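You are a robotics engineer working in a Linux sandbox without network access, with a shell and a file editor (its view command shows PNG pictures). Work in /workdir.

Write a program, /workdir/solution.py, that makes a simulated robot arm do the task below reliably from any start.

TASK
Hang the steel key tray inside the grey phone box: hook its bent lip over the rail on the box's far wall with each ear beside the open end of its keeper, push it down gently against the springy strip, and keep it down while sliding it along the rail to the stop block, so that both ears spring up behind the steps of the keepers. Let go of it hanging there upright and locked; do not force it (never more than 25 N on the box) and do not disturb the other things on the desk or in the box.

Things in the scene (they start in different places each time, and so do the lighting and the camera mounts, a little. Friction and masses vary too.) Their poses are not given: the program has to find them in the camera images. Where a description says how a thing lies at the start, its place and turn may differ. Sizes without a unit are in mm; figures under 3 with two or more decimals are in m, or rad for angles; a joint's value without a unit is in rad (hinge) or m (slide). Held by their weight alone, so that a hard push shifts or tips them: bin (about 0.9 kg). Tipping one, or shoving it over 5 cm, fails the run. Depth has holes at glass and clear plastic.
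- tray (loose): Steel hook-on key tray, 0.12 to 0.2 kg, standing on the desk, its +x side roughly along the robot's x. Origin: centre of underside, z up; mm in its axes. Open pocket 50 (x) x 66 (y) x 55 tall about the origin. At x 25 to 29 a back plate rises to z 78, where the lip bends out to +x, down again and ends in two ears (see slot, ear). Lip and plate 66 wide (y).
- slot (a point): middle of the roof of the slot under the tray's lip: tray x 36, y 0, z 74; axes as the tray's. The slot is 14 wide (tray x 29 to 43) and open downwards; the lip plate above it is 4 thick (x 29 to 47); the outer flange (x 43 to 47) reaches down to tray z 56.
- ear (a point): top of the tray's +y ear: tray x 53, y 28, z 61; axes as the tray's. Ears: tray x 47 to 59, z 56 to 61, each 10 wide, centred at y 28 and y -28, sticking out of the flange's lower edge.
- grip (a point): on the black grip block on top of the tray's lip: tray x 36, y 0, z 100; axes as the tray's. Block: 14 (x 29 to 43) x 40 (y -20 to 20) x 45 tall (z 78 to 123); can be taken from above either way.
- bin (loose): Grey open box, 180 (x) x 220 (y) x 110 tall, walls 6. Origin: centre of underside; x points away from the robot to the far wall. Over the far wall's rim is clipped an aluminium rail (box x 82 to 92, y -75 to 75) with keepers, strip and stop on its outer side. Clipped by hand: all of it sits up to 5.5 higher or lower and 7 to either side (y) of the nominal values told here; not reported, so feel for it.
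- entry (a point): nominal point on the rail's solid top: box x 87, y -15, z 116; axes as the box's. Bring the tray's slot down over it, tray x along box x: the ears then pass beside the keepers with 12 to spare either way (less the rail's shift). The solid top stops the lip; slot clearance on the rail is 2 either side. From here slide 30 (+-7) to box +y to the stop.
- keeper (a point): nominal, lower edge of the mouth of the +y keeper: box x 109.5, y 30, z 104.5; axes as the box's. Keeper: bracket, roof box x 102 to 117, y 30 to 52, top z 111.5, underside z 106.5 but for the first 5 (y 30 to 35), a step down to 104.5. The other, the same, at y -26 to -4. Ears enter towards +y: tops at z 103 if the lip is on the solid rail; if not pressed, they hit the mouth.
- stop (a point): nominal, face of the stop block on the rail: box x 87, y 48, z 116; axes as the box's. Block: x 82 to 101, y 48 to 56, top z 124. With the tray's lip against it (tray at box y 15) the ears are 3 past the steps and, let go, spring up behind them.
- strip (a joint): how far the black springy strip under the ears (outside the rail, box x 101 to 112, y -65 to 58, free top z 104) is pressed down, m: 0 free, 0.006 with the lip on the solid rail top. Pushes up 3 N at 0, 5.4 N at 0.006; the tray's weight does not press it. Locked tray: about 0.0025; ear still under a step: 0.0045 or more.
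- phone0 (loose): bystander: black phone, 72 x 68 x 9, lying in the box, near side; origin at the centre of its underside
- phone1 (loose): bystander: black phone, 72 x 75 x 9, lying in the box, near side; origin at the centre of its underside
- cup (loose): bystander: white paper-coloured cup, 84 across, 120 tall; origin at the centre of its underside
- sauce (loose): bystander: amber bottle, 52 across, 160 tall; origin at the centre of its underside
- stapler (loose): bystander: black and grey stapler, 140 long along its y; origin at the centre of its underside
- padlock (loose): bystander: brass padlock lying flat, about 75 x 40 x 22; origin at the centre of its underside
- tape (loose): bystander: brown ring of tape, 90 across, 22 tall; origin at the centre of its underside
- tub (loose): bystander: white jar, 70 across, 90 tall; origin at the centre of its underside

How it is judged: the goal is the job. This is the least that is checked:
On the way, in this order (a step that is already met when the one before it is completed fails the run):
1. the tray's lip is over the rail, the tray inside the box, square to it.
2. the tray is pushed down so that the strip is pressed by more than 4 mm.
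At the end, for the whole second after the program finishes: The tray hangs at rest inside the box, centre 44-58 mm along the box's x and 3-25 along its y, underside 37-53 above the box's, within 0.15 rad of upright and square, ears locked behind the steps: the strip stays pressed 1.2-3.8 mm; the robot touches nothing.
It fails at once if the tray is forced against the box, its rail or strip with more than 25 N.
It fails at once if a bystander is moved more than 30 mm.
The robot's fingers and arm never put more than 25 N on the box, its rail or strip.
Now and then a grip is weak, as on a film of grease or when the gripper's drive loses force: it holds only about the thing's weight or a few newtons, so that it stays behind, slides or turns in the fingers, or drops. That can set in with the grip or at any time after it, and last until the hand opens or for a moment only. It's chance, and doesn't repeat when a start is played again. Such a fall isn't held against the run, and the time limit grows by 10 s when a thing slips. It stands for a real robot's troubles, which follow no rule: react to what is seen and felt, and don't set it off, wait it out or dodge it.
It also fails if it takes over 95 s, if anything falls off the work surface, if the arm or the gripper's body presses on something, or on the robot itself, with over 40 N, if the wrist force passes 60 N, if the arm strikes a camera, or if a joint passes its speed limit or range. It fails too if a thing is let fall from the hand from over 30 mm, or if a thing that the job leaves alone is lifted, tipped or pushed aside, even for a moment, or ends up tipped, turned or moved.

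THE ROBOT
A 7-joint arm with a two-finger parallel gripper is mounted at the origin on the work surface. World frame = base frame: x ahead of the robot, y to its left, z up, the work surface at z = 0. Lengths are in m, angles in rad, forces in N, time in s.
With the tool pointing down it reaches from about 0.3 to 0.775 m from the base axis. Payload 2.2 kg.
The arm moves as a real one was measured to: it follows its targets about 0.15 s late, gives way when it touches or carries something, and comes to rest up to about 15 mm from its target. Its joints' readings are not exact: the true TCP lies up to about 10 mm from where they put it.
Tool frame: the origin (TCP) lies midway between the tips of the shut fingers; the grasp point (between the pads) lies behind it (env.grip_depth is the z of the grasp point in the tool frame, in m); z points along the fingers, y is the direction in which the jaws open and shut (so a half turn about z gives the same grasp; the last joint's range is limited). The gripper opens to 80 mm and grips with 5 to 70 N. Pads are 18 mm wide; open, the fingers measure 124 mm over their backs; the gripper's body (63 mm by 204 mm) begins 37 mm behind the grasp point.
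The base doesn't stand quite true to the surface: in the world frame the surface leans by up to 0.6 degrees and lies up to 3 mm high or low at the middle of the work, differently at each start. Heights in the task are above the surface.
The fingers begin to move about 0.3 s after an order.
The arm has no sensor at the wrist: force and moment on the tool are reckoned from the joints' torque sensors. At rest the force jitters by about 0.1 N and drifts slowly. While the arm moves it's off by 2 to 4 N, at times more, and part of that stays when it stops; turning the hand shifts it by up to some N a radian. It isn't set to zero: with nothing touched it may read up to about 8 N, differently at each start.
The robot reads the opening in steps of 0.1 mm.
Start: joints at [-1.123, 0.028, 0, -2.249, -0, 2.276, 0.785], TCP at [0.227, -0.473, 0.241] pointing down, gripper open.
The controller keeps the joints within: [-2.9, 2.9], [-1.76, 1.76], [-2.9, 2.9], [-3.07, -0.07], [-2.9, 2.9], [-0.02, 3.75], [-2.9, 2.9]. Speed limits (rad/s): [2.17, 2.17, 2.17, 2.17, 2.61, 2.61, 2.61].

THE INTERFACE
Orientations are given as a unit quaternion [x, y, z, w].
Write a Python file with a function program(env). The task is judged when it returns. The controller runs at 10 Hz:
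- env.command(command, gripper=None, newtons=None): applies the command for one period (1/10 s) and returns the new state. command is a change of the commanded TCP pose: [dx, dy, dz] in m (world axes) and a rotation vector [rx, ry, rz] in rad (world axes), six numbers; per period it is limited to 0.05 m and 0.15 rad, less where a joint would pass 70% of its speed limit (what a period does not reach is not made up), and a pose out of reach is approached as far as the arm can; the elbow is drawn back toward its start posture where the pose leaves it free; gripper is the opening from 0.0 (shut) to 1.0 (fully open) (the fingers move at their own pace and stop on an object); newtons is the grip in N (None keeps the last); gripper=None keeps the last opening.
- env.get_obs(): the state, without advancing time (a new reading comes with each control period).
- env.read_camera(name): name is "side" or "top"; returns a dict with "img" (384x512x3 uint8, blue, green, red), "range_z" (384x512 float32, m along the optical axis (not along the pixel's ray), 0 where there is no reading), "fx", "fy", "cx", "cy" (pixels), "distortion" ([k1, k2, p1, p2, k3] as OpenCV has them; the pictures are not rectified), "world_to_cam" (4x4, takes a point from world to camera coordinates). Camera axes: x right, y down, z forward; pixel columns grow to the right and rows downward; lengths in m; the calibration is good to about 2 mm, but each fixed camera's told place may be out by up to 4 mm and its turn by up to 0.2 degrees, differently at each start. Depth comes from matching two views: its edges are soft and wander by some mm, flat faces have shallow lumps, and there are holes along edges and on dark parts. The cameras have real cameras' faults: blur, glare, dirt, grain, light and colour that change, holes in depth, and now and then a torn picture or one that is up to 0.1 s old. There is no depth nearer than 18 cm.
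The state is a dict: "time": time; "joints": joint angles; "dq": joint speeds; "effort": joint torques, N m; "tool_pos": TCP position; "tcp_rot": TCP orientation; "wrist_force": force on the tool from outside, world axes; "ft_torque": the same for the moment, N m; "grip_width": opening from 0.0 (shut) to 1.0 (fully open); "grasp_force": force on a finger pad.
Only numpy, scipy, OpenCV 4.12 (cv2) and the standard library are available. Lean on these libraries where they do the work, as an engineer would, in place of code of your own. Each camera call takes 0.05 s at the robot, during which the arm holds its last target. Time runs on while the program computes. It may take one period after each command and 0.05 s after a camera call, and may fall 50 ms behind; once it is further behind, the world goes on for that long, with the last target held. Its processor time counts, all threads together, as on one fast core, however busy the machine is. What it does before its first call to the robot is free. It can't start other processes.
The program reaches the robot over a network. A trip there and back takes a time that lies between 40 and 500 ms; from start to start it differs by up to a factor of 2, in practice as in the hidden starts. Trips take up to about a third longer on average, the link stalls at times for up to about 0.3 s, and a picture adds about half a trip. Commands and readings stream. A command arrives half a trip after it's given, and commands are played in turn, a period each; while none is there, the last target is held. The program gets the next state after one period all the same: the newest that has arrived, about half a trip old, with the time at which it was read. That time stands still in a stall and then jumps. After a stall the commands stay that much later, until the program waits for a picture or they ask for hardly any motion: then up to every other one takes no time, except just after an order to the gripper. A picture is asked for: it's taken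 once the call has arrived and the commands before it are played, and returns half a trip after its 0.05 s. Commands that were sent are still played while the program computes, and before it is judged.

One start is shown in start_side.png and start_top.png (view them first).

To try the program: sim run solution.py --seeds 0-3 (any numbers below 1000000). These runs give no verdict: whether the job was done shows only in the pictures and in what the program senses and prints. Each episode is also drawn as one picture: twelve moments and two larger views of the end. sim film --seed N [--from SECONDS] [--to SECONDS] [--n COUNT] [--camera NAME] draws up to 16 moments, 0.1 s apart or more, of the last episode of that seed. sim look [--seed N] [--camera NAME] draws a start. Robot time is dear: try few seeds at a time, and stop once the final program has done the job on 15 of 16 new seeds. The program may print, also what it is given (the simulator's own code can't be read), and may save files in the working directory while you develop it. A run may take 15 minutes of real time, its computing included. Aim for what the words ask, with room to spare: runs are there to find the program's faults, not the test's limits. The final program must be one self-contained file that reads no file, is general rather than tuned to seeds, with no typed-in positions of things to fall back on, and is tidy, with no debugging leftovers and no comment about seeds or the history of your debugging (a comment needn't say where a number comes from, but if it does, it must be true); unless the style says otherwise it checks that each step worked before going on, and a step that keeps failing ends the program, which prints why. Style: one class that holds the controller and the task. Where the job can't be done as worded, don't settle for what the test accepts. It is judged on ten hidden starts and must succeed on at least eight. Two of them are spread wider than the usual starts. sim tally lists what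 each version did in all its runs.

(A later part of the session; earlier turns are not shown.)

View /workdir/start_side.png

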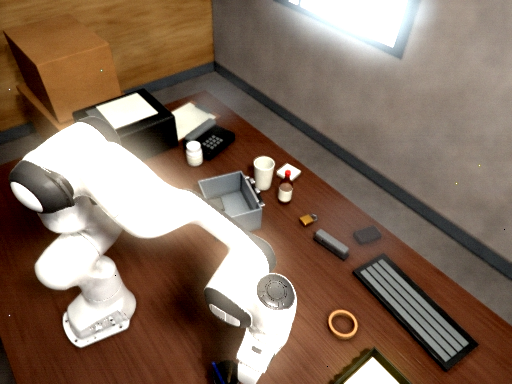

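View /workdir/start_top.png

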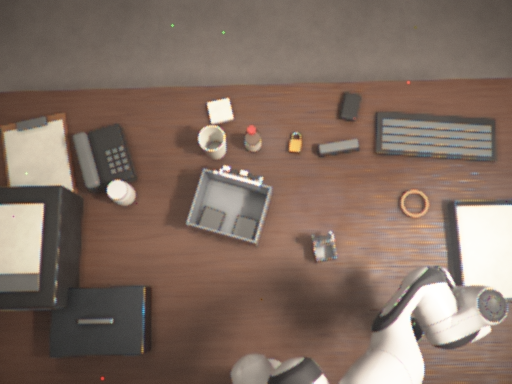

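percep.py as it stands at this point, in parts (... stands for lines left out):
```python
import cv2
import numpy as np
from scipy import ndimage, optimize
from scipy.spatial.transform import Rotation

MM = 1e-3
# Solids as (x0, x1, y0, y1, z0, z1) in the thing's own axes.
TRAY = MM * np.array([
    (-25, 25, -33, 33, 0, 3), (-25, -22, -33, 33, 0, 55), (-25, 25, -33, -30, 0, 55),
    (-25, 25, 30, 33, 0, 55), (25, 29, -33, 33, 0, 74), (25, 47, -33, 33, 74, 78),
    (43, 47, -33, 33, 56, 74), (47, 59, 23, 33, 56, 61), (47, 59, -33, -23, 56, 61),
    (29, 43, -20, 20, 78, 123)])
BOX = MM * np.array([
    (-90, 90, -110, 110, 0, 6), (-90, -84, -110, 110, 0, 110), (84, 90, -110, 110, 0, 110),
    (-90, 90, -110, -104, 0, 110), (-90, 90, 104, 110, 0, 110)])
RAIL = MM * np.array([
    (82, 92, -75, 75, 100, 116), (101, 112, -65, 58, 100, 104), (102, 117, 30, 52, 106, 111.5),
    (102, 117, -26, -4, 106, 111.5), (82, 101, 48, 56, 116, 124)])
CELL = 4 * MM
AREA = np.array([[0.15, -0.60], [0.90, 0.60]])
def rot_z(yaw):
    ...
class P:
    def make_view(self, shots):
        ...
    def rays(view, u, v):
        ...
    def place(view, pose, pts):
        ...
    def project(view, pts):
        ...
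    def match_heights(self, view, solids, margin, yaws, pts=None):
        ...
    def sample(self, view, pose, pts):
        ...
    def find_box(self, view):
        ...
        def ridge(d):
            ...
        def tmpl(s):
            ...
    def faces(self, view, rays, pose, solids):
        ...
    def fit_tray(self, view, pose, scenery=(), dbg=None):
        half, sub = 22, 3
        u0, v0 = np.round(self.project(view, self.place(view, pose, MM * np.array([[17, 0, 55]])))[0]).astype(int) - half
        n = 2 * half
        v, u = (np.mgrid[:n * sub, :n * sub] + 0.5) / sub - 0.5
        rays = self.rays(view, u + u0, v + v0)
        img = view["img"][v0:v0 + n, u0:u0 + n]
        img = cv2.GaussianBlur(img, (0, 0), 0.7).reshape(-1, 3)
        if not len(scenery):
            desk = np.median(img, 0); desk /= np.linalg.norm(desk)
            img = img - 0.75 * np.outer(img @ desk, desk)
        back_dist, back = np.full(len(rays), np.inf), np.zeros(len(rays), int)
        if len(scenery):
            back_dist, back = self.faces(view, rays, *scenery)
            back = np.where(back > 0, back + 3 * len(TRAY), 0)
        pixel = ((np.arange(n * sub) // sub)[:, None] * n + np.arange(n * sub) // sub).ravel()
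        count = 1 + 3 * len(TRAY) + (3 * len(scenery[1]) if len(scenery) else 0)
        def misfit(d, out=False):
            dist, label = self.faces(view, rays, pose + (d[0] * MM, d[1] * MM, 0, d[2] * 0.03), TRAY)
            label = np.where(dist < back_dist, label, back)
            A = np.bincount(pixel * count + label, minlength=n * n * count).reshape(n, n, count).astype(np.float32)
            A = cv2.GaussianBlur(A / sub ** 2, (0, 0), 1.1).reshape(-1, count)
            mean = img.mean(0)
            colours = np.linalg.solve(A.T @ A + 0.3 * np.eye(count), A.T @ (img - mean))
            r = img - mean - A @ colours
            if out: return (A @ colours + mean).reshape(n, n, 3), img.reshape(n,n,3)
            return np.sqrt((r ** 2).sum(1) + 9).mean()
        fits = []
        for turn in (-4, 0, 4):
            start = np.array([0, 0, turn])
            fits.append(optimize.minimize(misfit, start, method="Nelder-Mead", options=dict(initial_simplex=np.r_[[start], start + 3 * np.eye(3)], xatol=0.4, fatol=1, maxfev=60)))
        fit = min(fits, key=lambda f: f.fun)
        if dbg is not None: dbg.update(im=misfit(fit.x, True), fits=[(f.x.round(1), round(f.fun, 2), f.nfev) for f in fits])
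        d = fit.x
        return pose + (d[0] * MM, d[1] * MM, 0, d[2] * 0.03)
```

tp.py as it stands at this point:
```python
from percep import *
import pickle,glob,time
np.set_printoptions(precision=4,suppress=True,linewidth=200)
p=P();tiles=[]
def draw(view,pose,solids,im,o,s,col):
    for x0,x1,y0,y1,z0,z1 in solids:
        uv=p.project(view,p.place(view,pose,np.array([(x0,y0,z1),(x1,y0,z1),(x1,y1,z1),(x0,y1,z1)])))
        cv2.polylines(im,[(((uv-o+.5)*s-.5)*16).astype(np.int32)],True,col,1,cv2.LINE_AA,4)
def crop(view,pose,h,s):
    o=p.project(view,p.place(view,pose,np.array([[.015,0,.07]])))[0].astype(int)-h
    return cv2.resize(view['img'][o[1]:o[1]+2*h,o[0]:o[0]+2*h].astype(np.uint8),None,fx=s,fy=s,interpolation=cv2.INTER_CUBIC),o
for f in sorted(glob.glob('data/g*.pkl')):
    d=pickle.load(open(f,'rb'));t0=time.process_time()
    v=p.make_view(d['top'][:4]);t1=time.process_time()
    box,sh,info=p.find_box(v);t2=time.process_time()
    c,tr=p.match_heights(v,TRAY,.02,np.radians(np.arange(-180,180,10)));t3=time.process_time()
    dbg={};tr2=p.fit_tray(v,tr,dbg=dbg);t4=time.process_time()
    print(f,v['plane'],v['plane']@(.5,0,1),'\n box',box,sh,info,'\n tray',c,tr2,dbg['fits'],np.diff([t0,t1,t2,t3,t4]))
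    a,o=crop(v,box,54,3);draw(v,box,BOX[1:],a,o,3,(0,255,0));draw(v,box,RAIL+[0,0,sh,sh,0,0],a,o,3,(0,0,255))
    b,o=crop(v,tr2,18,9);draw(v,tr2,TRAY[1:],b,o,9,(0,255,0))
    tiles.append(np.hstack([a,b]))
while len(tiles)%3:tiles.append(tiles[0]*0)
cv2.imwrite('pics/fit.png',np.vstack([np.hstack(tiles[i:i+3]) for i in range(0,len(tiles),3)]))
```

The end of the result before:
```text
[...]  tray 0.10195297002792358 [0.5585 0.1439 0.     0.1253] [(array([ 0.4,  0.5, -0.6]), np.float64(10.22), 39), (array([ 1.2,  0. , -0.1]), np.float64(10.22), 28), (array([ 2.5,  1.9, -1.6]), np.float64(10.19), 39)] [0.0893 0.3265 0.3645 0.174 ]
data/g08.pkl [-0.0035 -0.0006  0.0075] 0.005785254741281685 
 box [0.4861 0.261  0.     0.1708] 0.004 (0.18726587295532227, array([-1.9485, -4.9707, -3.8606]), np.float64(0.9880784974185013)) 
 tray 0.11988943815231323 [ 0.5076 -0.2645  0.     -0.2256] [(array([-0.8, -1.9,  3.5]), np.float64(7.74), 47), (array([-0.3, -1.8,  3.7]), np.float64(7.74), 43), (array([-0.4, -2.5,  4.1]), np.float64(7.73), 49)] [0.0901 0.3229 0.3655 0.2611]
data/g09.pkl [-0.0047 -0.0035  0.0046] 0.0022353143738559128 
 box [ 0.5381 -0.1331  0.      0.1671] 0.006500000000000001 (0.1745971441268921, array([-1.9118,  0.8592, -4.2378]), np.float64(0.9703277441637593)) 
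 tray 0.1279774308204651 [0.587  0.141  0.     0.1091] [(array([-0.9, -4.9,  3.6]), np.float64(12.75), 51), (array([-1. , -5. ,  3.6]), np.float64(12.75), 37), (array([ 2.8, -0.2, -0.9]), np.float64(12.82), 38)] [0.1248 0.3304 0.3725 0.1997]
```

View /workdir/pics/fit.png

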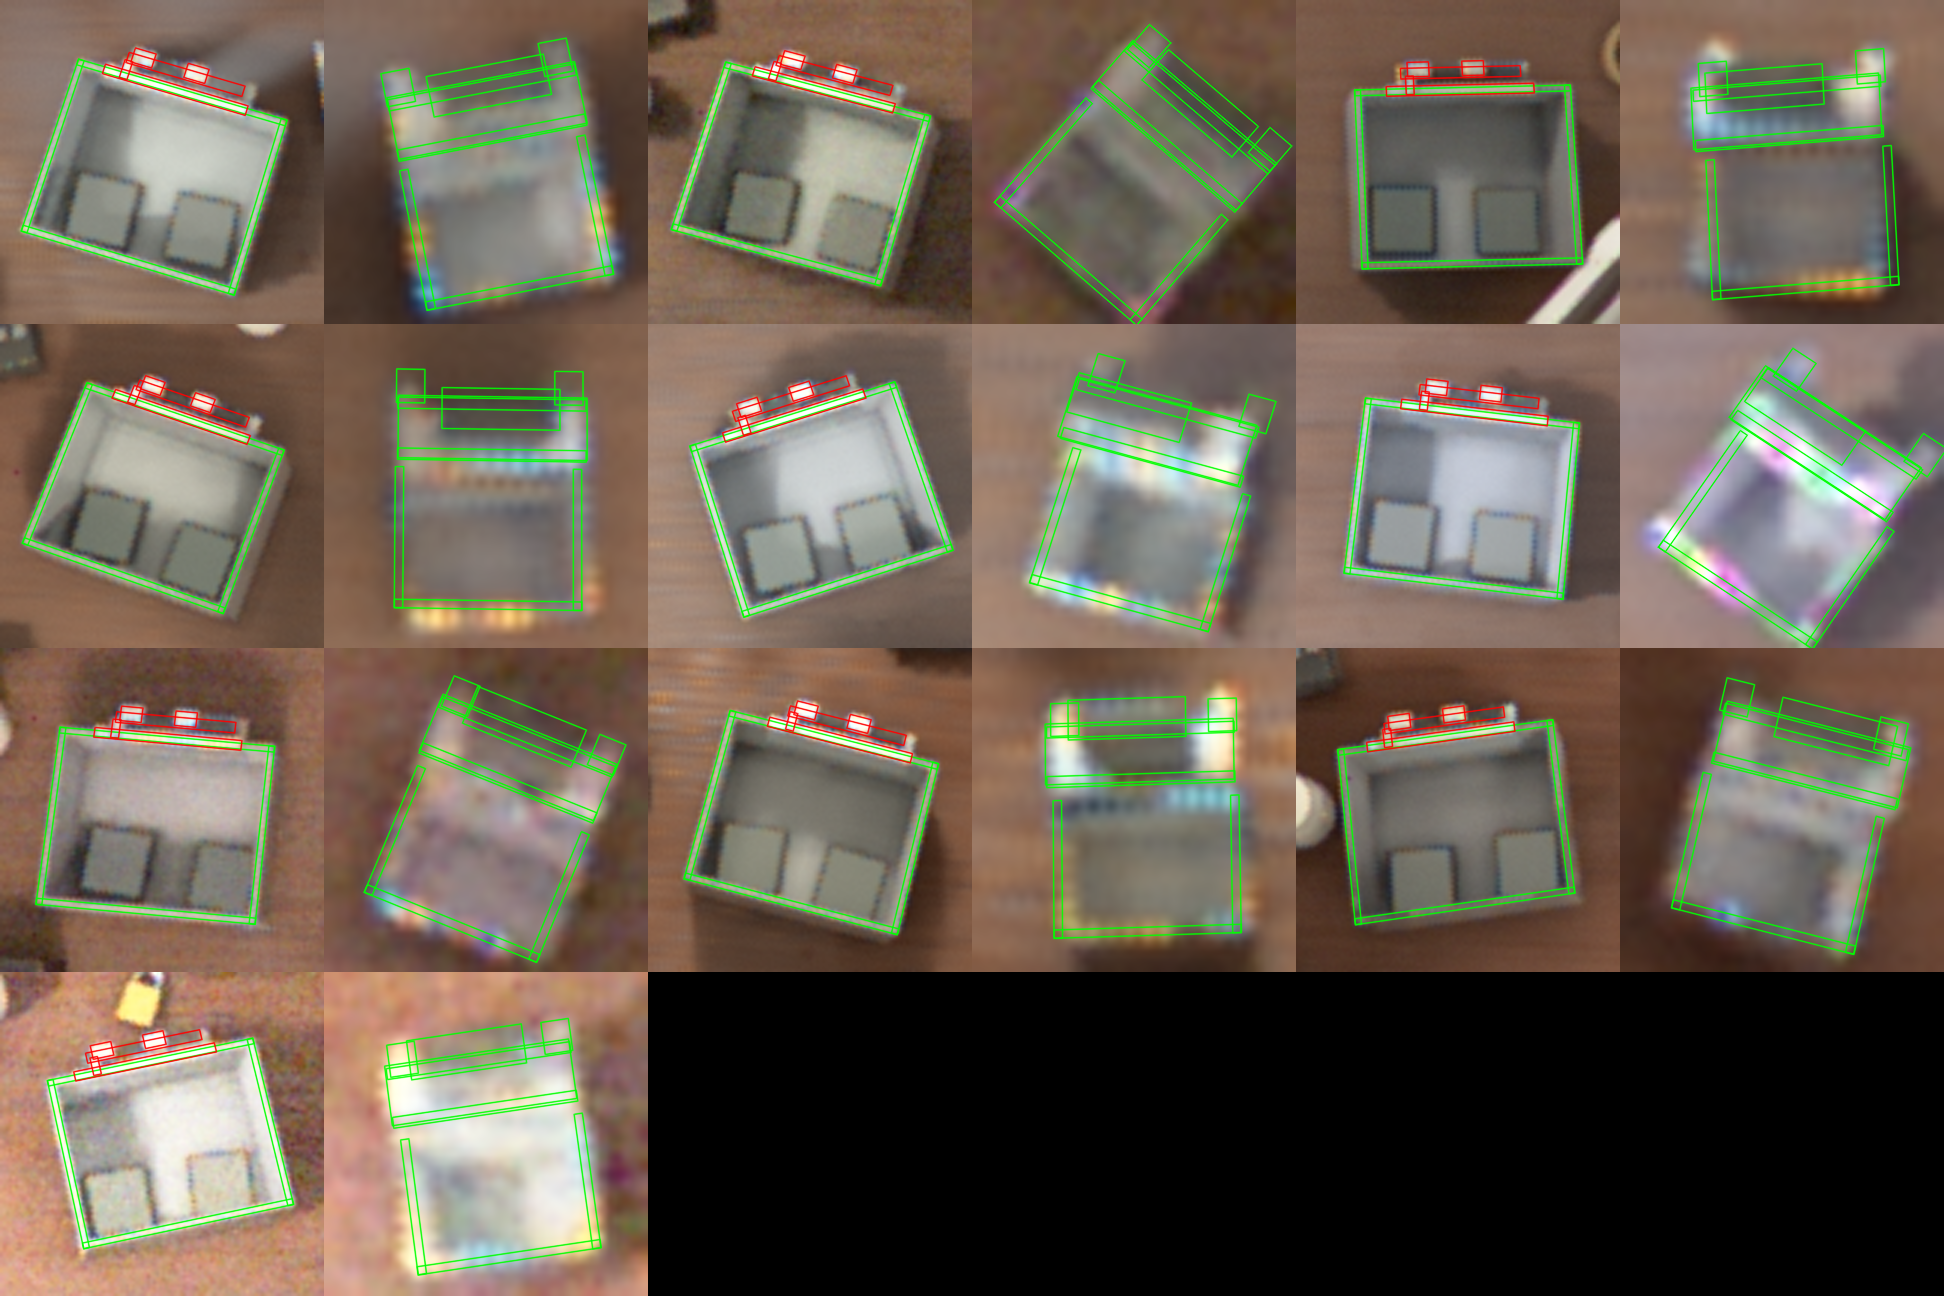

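```bash
cd /workdir; python3 - <<'E'
s=open('percep.py').read()
s=s.replace("            label = np.where(dist < back_dist, label, back)\n","            label = np.where(dist < back_dist, SHADE[label], back)\n")
s=s.replace("back + 3 * len(TRAY), 0)","back + SHADE.max(), 0)").replace("count = 1 + 3 * len(TRAY) +","count = 1 + SHADE.max() +")
s=s.replace("CELL = 4","SHADE = np.array([0] + [1,1,1]*4 + [4,1,2] + [4,1,2] + [1,1,2]*3 + [3,3,3])\nCELL = 4")
s=s.replace("img = img - 0.75 *","img = img - 0.7 *")
open('percep.py','w').write(s)
s=open('tp.py').read()
s=s.replace("tiles.append(np.hstack([a,b]))","g=lambda x:cv2.resize(np.clip((x-dbg['im'][1].mean((0,1)))*4+128,0,255).astype(np.uint8),(324,324),interpolation=cv2.INTER_CUBIC)\n    tiles.append(np.hstack([b,g(dbg['im'][1]),g(dbg['im'][0])]))").replace("%3","%2").replace("i+3","i+2").replace("len(tiles),3","len(tiles),2")
open('tp.py','w').write(s)
E
OMP_NUM_THREADS=1 OPENBLAS_NUM_THREADS=1 python3 tp.py | grep tray
```

View /workdir/pics/fit.png

```text
 tray 0.10370242595672607 [ 0.4999 -0.0624  0.      0.2048] [(array([3.9, 3.6, 1. ]), np.float64(12.09), 42), (array([3.8, 3.8, 1.1]), np.float64(12.09), 33), (array([4.2, 3.5, 1.1]), np.float64(12.09), 37)] [0.0994 0.3064 0.3419 0.1438]
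 tray 0.12172716856002808 [ 0.4727 -0.1658  0.     -0.7318] [(array([-3.6, -3.4,  4.3]), np.float64(8.99), 43), (array([-3. , -3.7,  4.5]), np.float64(8.99), 37), (array([-3.3, -3.8,  4.7]), np.float64(8.98), 41)] [0.0924 0.3078 0.3481 0.1553]
 tray 0.11236304044723511 [0.4679 0.2433 0.     0.0271] [(array([ 0.4, -2.2,  0.4]), np.float64(11.62), 33), (array([-0.1, -2.7,  0.9]), np.float64(11.59), 36), (array([ 0.3, -2.1,  0.4]), np.float64(11.62), 59)] [0.0923 0.3129 0.3366 0.1641]
 tray 0.1093035340309143 [ 0.4425 -0.1112  0.      0.068 ] [(array([11.1,  4.1, -4.6]), np.float64(9.33), 53), (array([10.5,  2.8, -3.6]), np.float64(9.26), 41), (array([10.6,  2.3, -4.1]), np.float64(9.31), 44)] [0.0815 0.3026 0.358  0.1811]
 tray 0.11998897790908813 [ 0.4963  0.316   0.     -0.3169] [(array([ 4.5,  2.3, -4.7]), np.float64(11.91), 29), (array([ 4.3,  2. , -4.7]), np.float64(11.91), 37), (array([ 4.7,  1.9, -4.3]), np.float64(11.92), 44)] [0.0864 0.3032 0.3354 0.1386]
 tray 0.11569017171859741 [ 0.5206  0.2352  0.     -0.6817] [(array([-3.2, -6.5,  0.3]), np.float64(13.1), 39), (array([-3.4, -6.8,  0.5]), np.float64(13.1), 47), (array([-3.4, -6.2,  0.2]), np.float64(13.11), 60)] [0.0895 0.3021 0.3307 0.1778]
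 tray 0.11112487316131592 [ 0.6107 -0.0914  0.     -0.3667] [(array([ 6.7,  2.6, -6.4]), np.float64(8.92), 41), (array([ 7.2,  2.5, -6.6]), np.float64(8.93), 44), (array([ 7. ,  2.7, -6.4]), np.float64(8.93), 41)] [0.086  0.3099 0.3509 0.159 ]
 tray 0.10195297002792358 [0.5604 0.1433 0.     0.1522] [(array([ 4.4,  1.3, -0.7]), np.float64(13.06), 42), (array([ 4.9,  0.2, -0.4]), np.float64(13.07), 40), (array([ 3.9,  0.7, -0.1]), np.float64(13.06), 40)] [0.085  0.3055 0.3393 0.1524]
 tray 0.11988943815231323 [ 0.5129 -0.2691  0.     -0.1716] [(array([ 4.6, -6.9,  5.5]), np.float64(10.04), 46), (array([ 4.9, -6.7,  5.6]), np.float64(10.03), 35), (array([ 4.9, -7.1,  5.9]), np.float64(10.03), 35)] [0.0826 0.3248 0.3399 0.1617]
 tray 0.1279774308204651 [ 0.5902  0.145   0.     -0.002 ] [(array([ 2.2, -1. , -0.5]), np.float64(15.36), 37), (array([ 2.2, -1. , -0.1]), np.float64(15.34), 32), (array([ 1.9, -1.2,  0.2]), np.float64(15.37), 44)] [0.0899 0.3084 0.345  0.1449]
```

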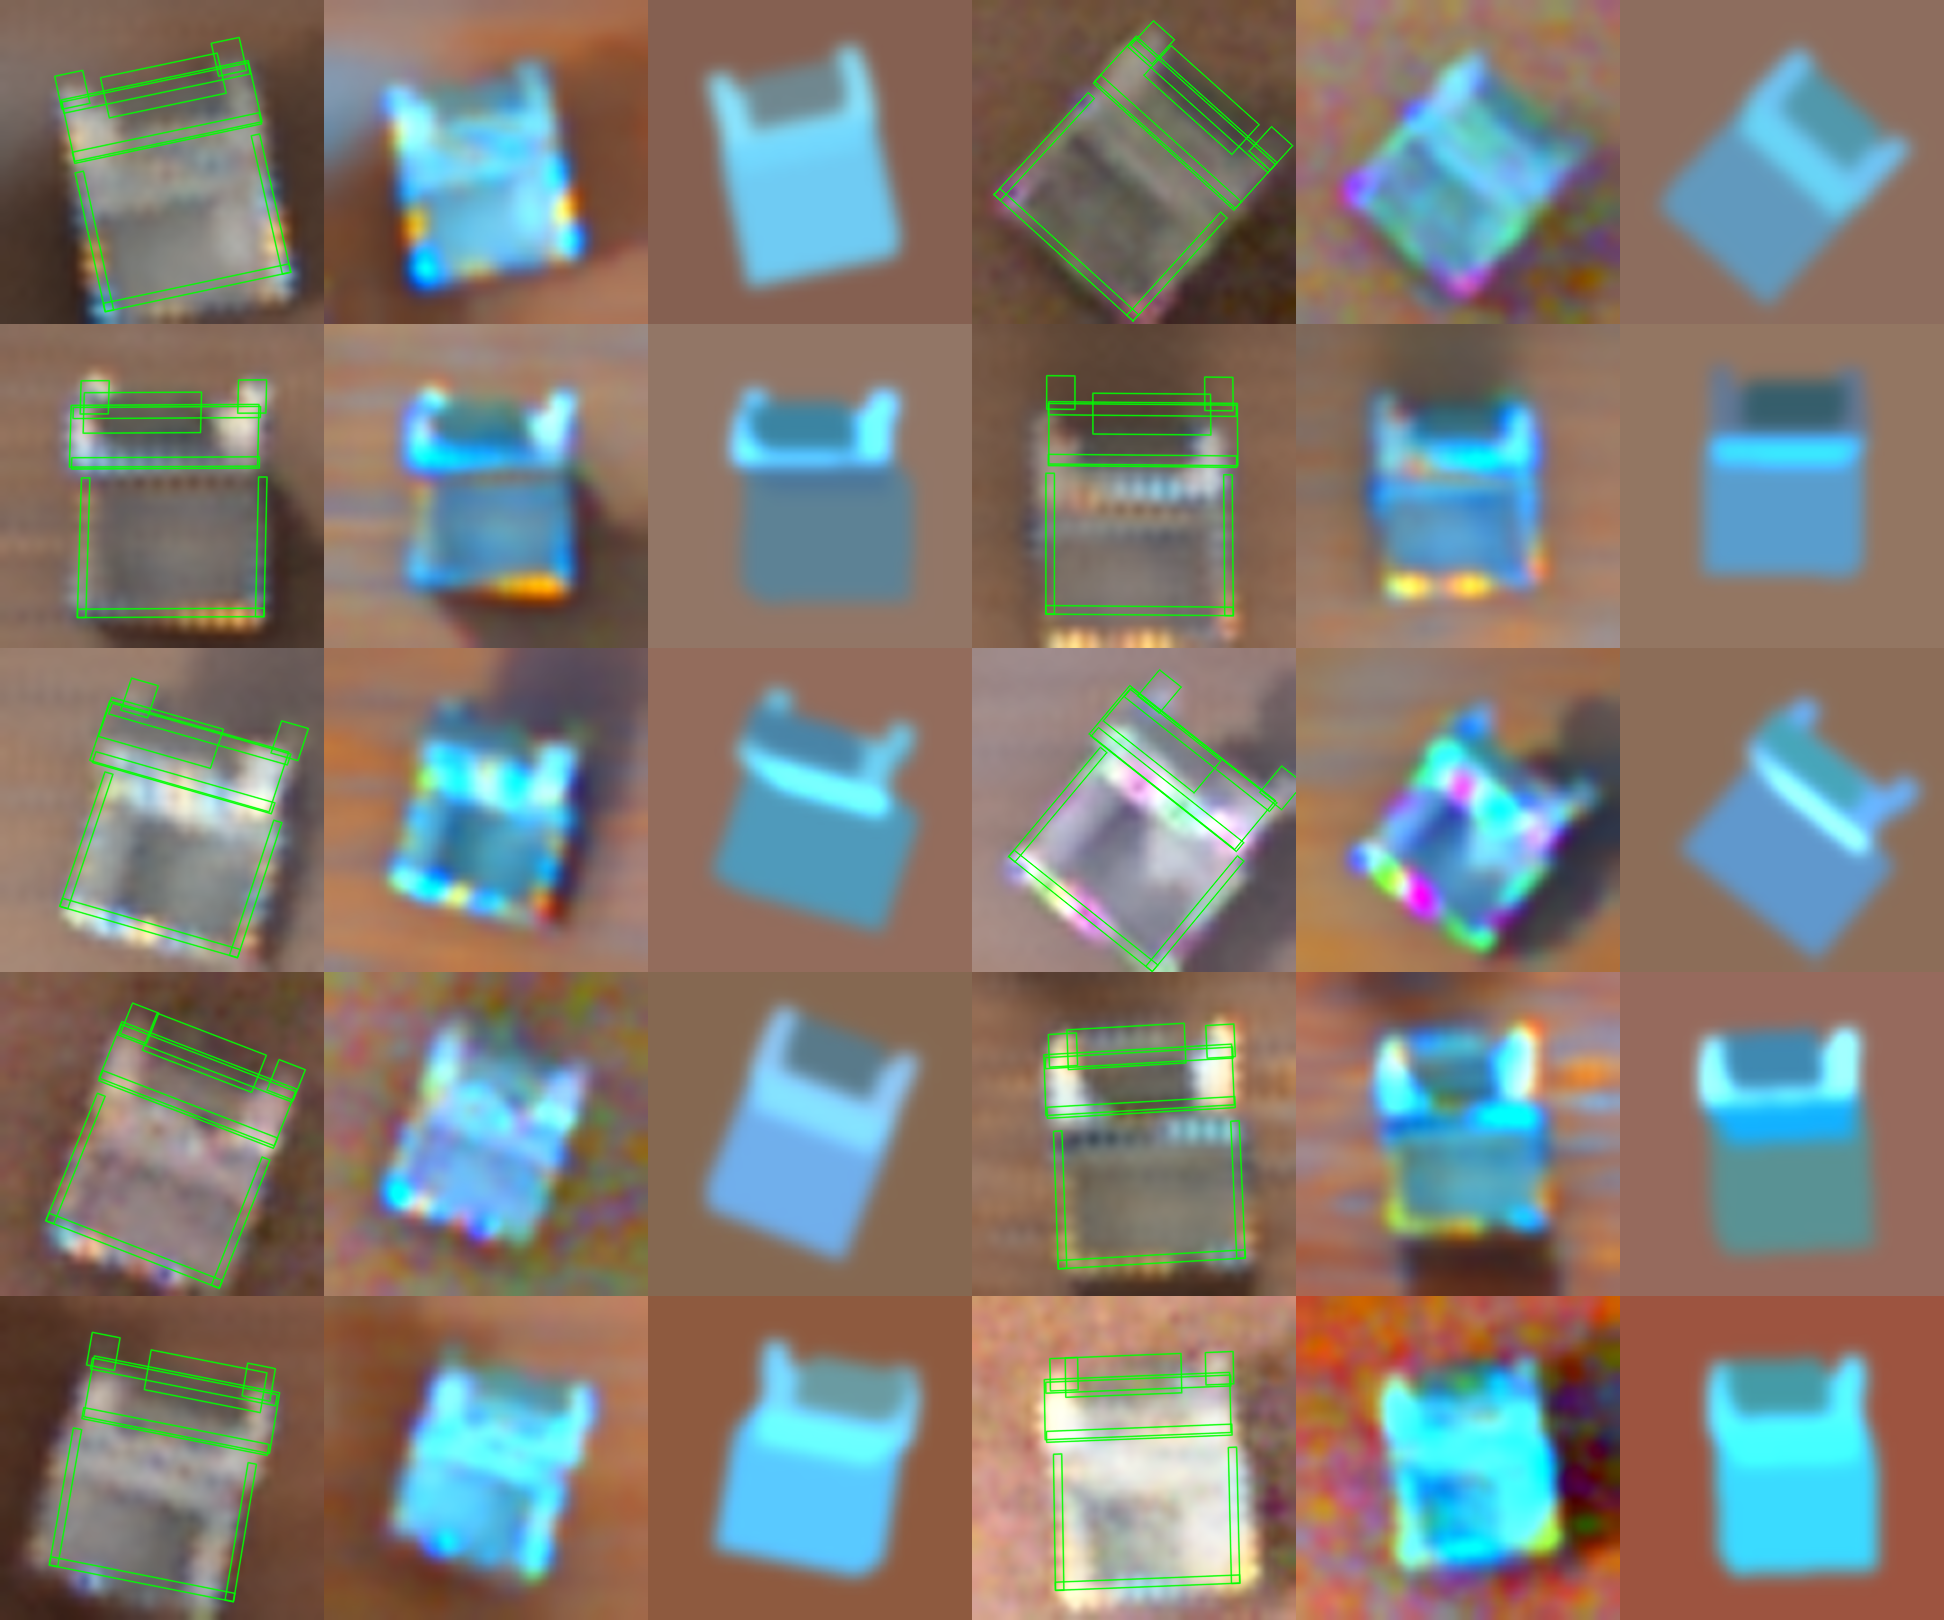

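```bash
cd /workdir; python3 - <<'E'
s=open('percep.py').read()
s=s.replace("(-25, 25, 30, 33, 0, 55), (25","(-25, 25, 30, 33, 0, 55), (22, 25, -33, 33, 0, 55), (25")
s=s.replace("[1,1,1]*4 + [4,1,2] + [4,1,2] + [1,1,2]*3","[1,1,1] + [4,5,2]*4 + [4,5,2]*5")
open('percep.py','w').write(s)
E
OMP_NUM_THREADS=1 OPENBLAS_NUM_THREADS=1 python3 tp.py | grep tray
```

View /workdir/pics/fit.png

```text
 tray 0.11501359939575195 [ 0.5004 -0.0622  0.      0.1995] [(array([4.4, 3.8, 0.8]), np.float64(12.01), 40), (array([4.7, 3.8, 0.8]), np.float64(12.01), 40), (array([4.3, 3.5, 0.9]), np.float64(12.01), 38)] [0.0969 0.3213 0.3727 0.1605]
 tray 0.11472147703170776 [ 0.4742 -0.1676  0.     -0.7335] [(array([ 1.8, -1.4, -0.8]), np.float64(9.17), 31), (array([ 2.2, -1.6, -1.2]), np.float64(9.16), 42), (array([ 2.7, -1.9, -1. ]), np.float64(9.16), 45)] [0.0909 0.3079 0.3482 0.1567]
 tray 0.1054086685180664 [0.4684 0.2418 0.     0.0483] [(array([ 0.6, -4.7,  1.7]), np.float64(11.16), 33), (array([-0.7, -4.5,  1.2]), np.float64(11.19), 39), (array([ 0.4, -4.2,  1.6]), np.float64(11.16), 41)] [0.0939 0.3105 0.3537 0.2164]
 tray 0.10148841142654419 [ 0.4497 -0.1111  0.      0.1523] [(array([17.7,  2.9, -0.7]), np.float64(9.21), 60), (array([18.2,  3.2,  0.2]), np.float64(9.22), 53), (array([14.9,  2. , -3.5]), np.float64(9.28), 60)] [0.1264 0.4766 0.5751 0.457 ]
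 tray 0.11161696910858154 [ 0.4969  0.3155  0.     -0.3266] [(array([ 0.9,  1.5, -5.1]), np.float64(11.48), 28), (array([ 1.4,  2.1, -4.6]), np.float64(11.5), 34), (array([ 0.9,  1.4, -4.9]), np.float64(11.49), 45)] [0.1849 0.5857 0.6226 0.2841]
 tray 0.11407309770584106 [ 0.5198  0.2333  0.     -0.6525] [(array([-4.2, -8.6,  1.5]), np.float64(12.89), 50), (array([-4.2, -8.7,  1.5]), np.float64(12.88), 53), (array([-3.9, -8.4,  1.4]), np.float64(12.89), 58)] [0.156  0.5982 0.6367 0.4275]
 tray 0.10461819171905518 [ 0.6139 -0.0925  0.     -0.3633] [(array([ 9.9,  1.2, -6.4]), np.float64(8.89), 51), (array([ 9.6,  1.6, -6.2]), np.float64(8.9), 48), (array([ 9.9,  1.5, -6.3]), np.float64(8.89), 39)] [0.1655 0.6037 0.6188 0.3681]
 tray 0.09684628248214722 [0.5592 0.1419 0.     0.1866] [(array([-1.1, -0.6,  1. ]), np.float64(13.13), 35), (array([-0.8, -0.1,  0.4]), np.float64(13.11), 30), (array([-0.8, -0.2,  0.4]), np.float64(13.12), 52)] [0.1656 0.5953 0.6357 0.3226]
 tray 0.11423671245574951 [ 0.5149 -0.2692  0.     -0.1937] [(array([ 6.9,  0.8, -0.6]), np.float64(10.46), 37), (array([ 7.1,  0.5, -0.4]), np.float64(10.46), 38), (array([ 7.1,  0.7, -0.4]), np.float64(10.46), 40)] [0.1535 0.5902 0.6135 0.3039]
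 tray 0.10933393239974976 [0.5921 0.145  0.     0.0151] [(array([ 3.2, -1.7,  1.2]), np.float64(15.63), 42), (array([ 4.1, -1. ,  0.5]), np.float64(15.59), 39), (array([ 4.4, -1.4,  0.9]), np.float64(15.59), 47)] [0.1545 0.5814 0.6308 0.3597]
```

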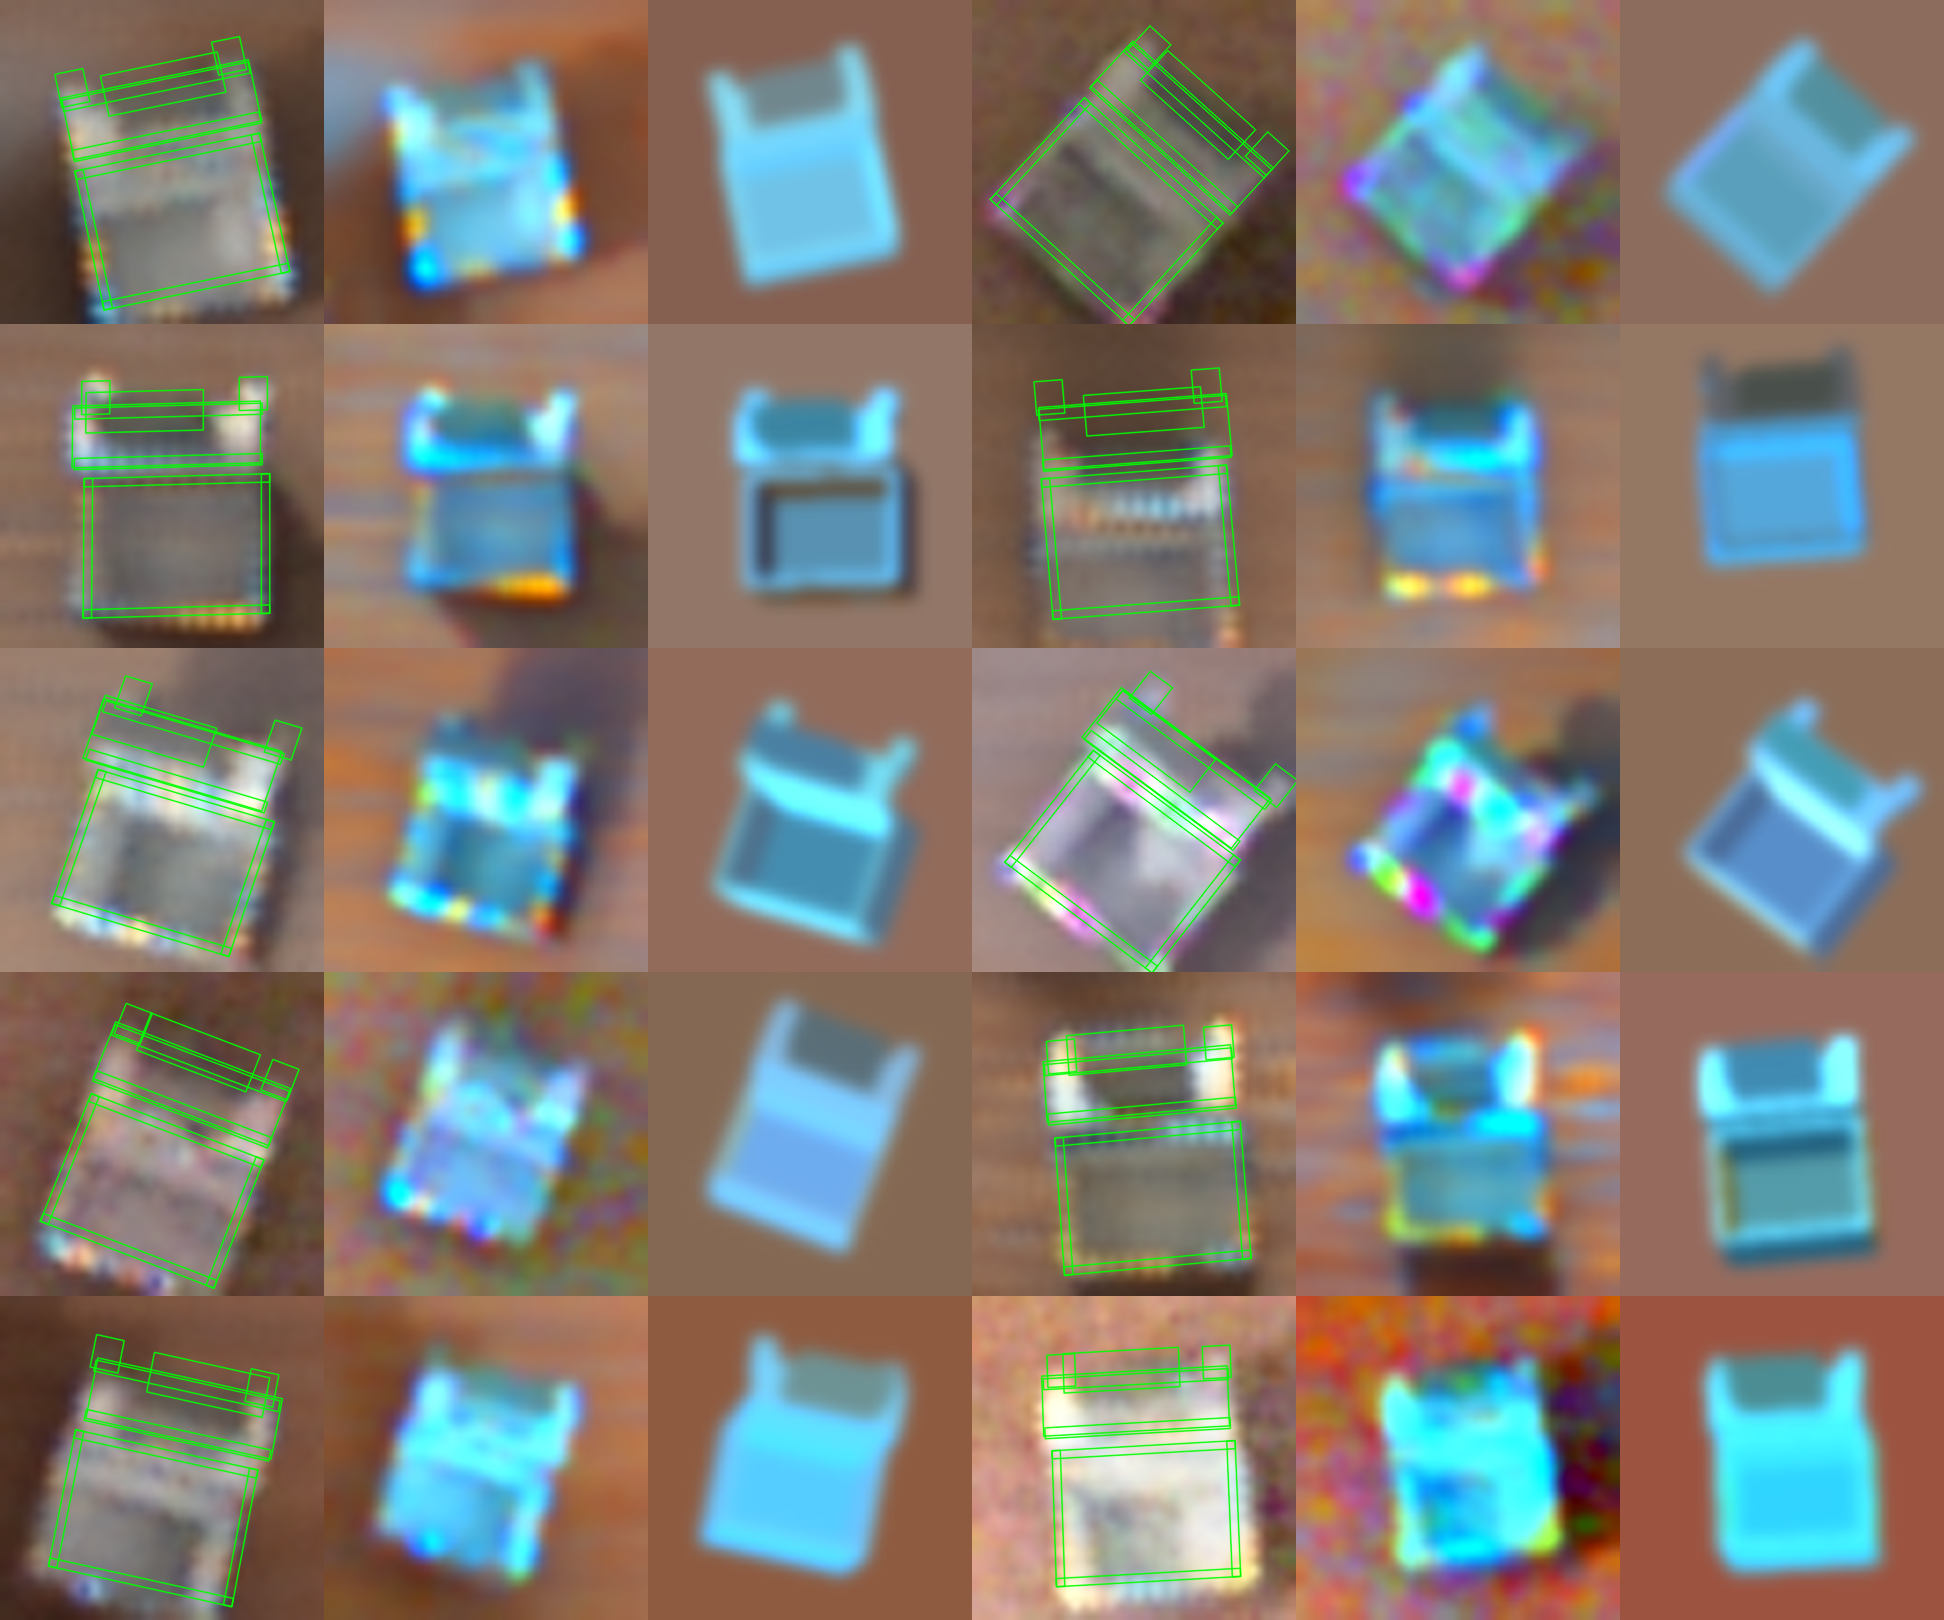

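```bash
cd /workdir; python3 - <<'E'
s=open('percep.py').read()
a=s.index("        img = cv2.GaussianBlur(img, (0, 0), 0.7)");b=s.index("        back_dist, back = np.full")
s=s[:a]+"""        def band(a, blur):
            return (cv2.GaussianBlur(a, (0, 0), blur) - cv2.GaussianBlur(a, (0, 0), 2.5)).reshape(n * n, -1)
        img = band(img, 0.7)
        img = img - 0.4 * img.mean(1, keepdims=True)
"""+s[b:]
s=s.replace("A = cv2.GaussianBlur(A / sub ** 2, (0, 0), 1.1).reshape(-1, count)","A = band(A / sub ** 2, 1.0)").replace("0.3 * np.eye","0.5 * np.eye")
open('percep.py','w').write(s)
E
sed -i 's/\*4+128/*6+128/' tp.py
OMP_NUM_THREADS=1 OPENBLAS_NUM_THREADS=1 python3 tp.py | grep tray
```

View /workdir/pics/fit.png

```text
 tray 0.11501359939575195 [ 0.5003 -0.063   0.      0.2089] [(array([3.9, 2.9, 1.2]), np.float64(6.69), 51), (array([4.1, 2.8, 1.2]), np.float64(6.69), 35), (array([4.3, 3. , 1.1]), np.float64(6.68), 47)] [0.1636 0.5921 0.634  0.3618]
 tray 0.11472147703170776 [ 0.4767 -0.171   0.     -0.7224] [(array([ 4.1, -5.2, -0.3]), np.float64(6.16), 44), (array([ 4.5, -5. , -0.4]), np.float64(6.16), 40), (array([ 4.7, -5. , -0.8]), np.float64(6.15), 42)] [0.1713 0.6032 0.6398 0.343 ]
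 tray 0.1054086685180664 [ 0.4687  0.2439  0.     -0.0077] [(array([ 0.7, -2.1, -0.3]), np.float64(6.62), 37), (array([ 0.3, -1.9,  0.2]), np.float64(6.62), 43), (array([ 0.5, -2. ,  0.1]), np.float64(6.62), 52)] [0.1557 0.5565 0.6168 0.3242]
 tray 0.10148841142654419 [ 0.4339 -0.1104  0.      0.1532] [(array([ 1.9,  3.6, -0.7]), np.float64(6.05), 34), (array([ 2.1,  3.5, -0.6]), np.float64(6.05), 35), (array([ 1.9,  3.6, -0.7]), np.float64(6.05), 44)] [0.1377 0.5515 0.6131 0.2943]
 tray 0.11161696910858154 [ 0.4947  0.3139  0.     -0.2935] [(array([-1.5, -0.1, -4.1]), np.float64(7.51), 29), (array([-1.3, -0.1, -3.9]), np.float64(7.51), 40), (array([-1.3, -0.1, -4. ]), np.float64(7.51), 59)] [0.1674 0.5863 0.6389 0.3372]
 tray 0.11407309770584106 [ 0.5185  0.2329  0.     -0.6754] [(array([-5.5, -9.1,  0.8]), np.float64(8.61), 45), (array([-5.6, -8.3,  0.7]), np.float64(8.63), 60), (array([-3.5, -8. ,  0.4]), np.float64(8.72), 60)] [0.1513 0.6046 0.6156 0.4787]
 tray 0.10461819171905518 [ 0.6029 -0.0893  0.     -0.345 ] [(array([-1.1,  4.7, -5.7]), np.float64(7.08), 40), (array([-0.8,  4.7, -5.8]), np.float64(7.09), 48), (array([-1.4,  4.4, -5.4]), np.float64(7.08), 58)] [0.1456 0.6011 0.6211 0.3919]
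 tray 0.09684628248214722 [0.5602 0.1418 0.     0.1688] [(array([ 0.2, -0.2, -0.2]), np.float64(8.2), 28), (array([-0.1, -0.1, -0.1]), np.float64(8.22), 32), (array([-0. , -0.3, -0.1]), np.float64(8.22), 44)] [0.1573 0.5839 0.6345 0.3044]
 tray 0.11423671245574951 [ 0.5122 -0.2669  0.     -0.2036] [(array([ 4.2,  3.1, -1. ]), np.float64(6.47), 32), (array([ 4. ,  3.1, -1. ]), np.float64(6.47), 39), (array([ 4.4,  3.1, -0.7]), np.float64(6.47), 37)] [0.1601 0.5976 0.6353 0.2922]
 tray 0.10933393239974976 [0.5949 0.145  0.     0.0421] [(array([-0.3, -2.3,  1.9]), np.float64(9.35), 41), (array([ 6.9, -1. ,  1.4]), np.float64(9.25), 40), (array([ 7.2, -1.2,  1.5]), np.float64(9.25), 41)] [0.1659 0.6102 0.6312 0.3455]
```

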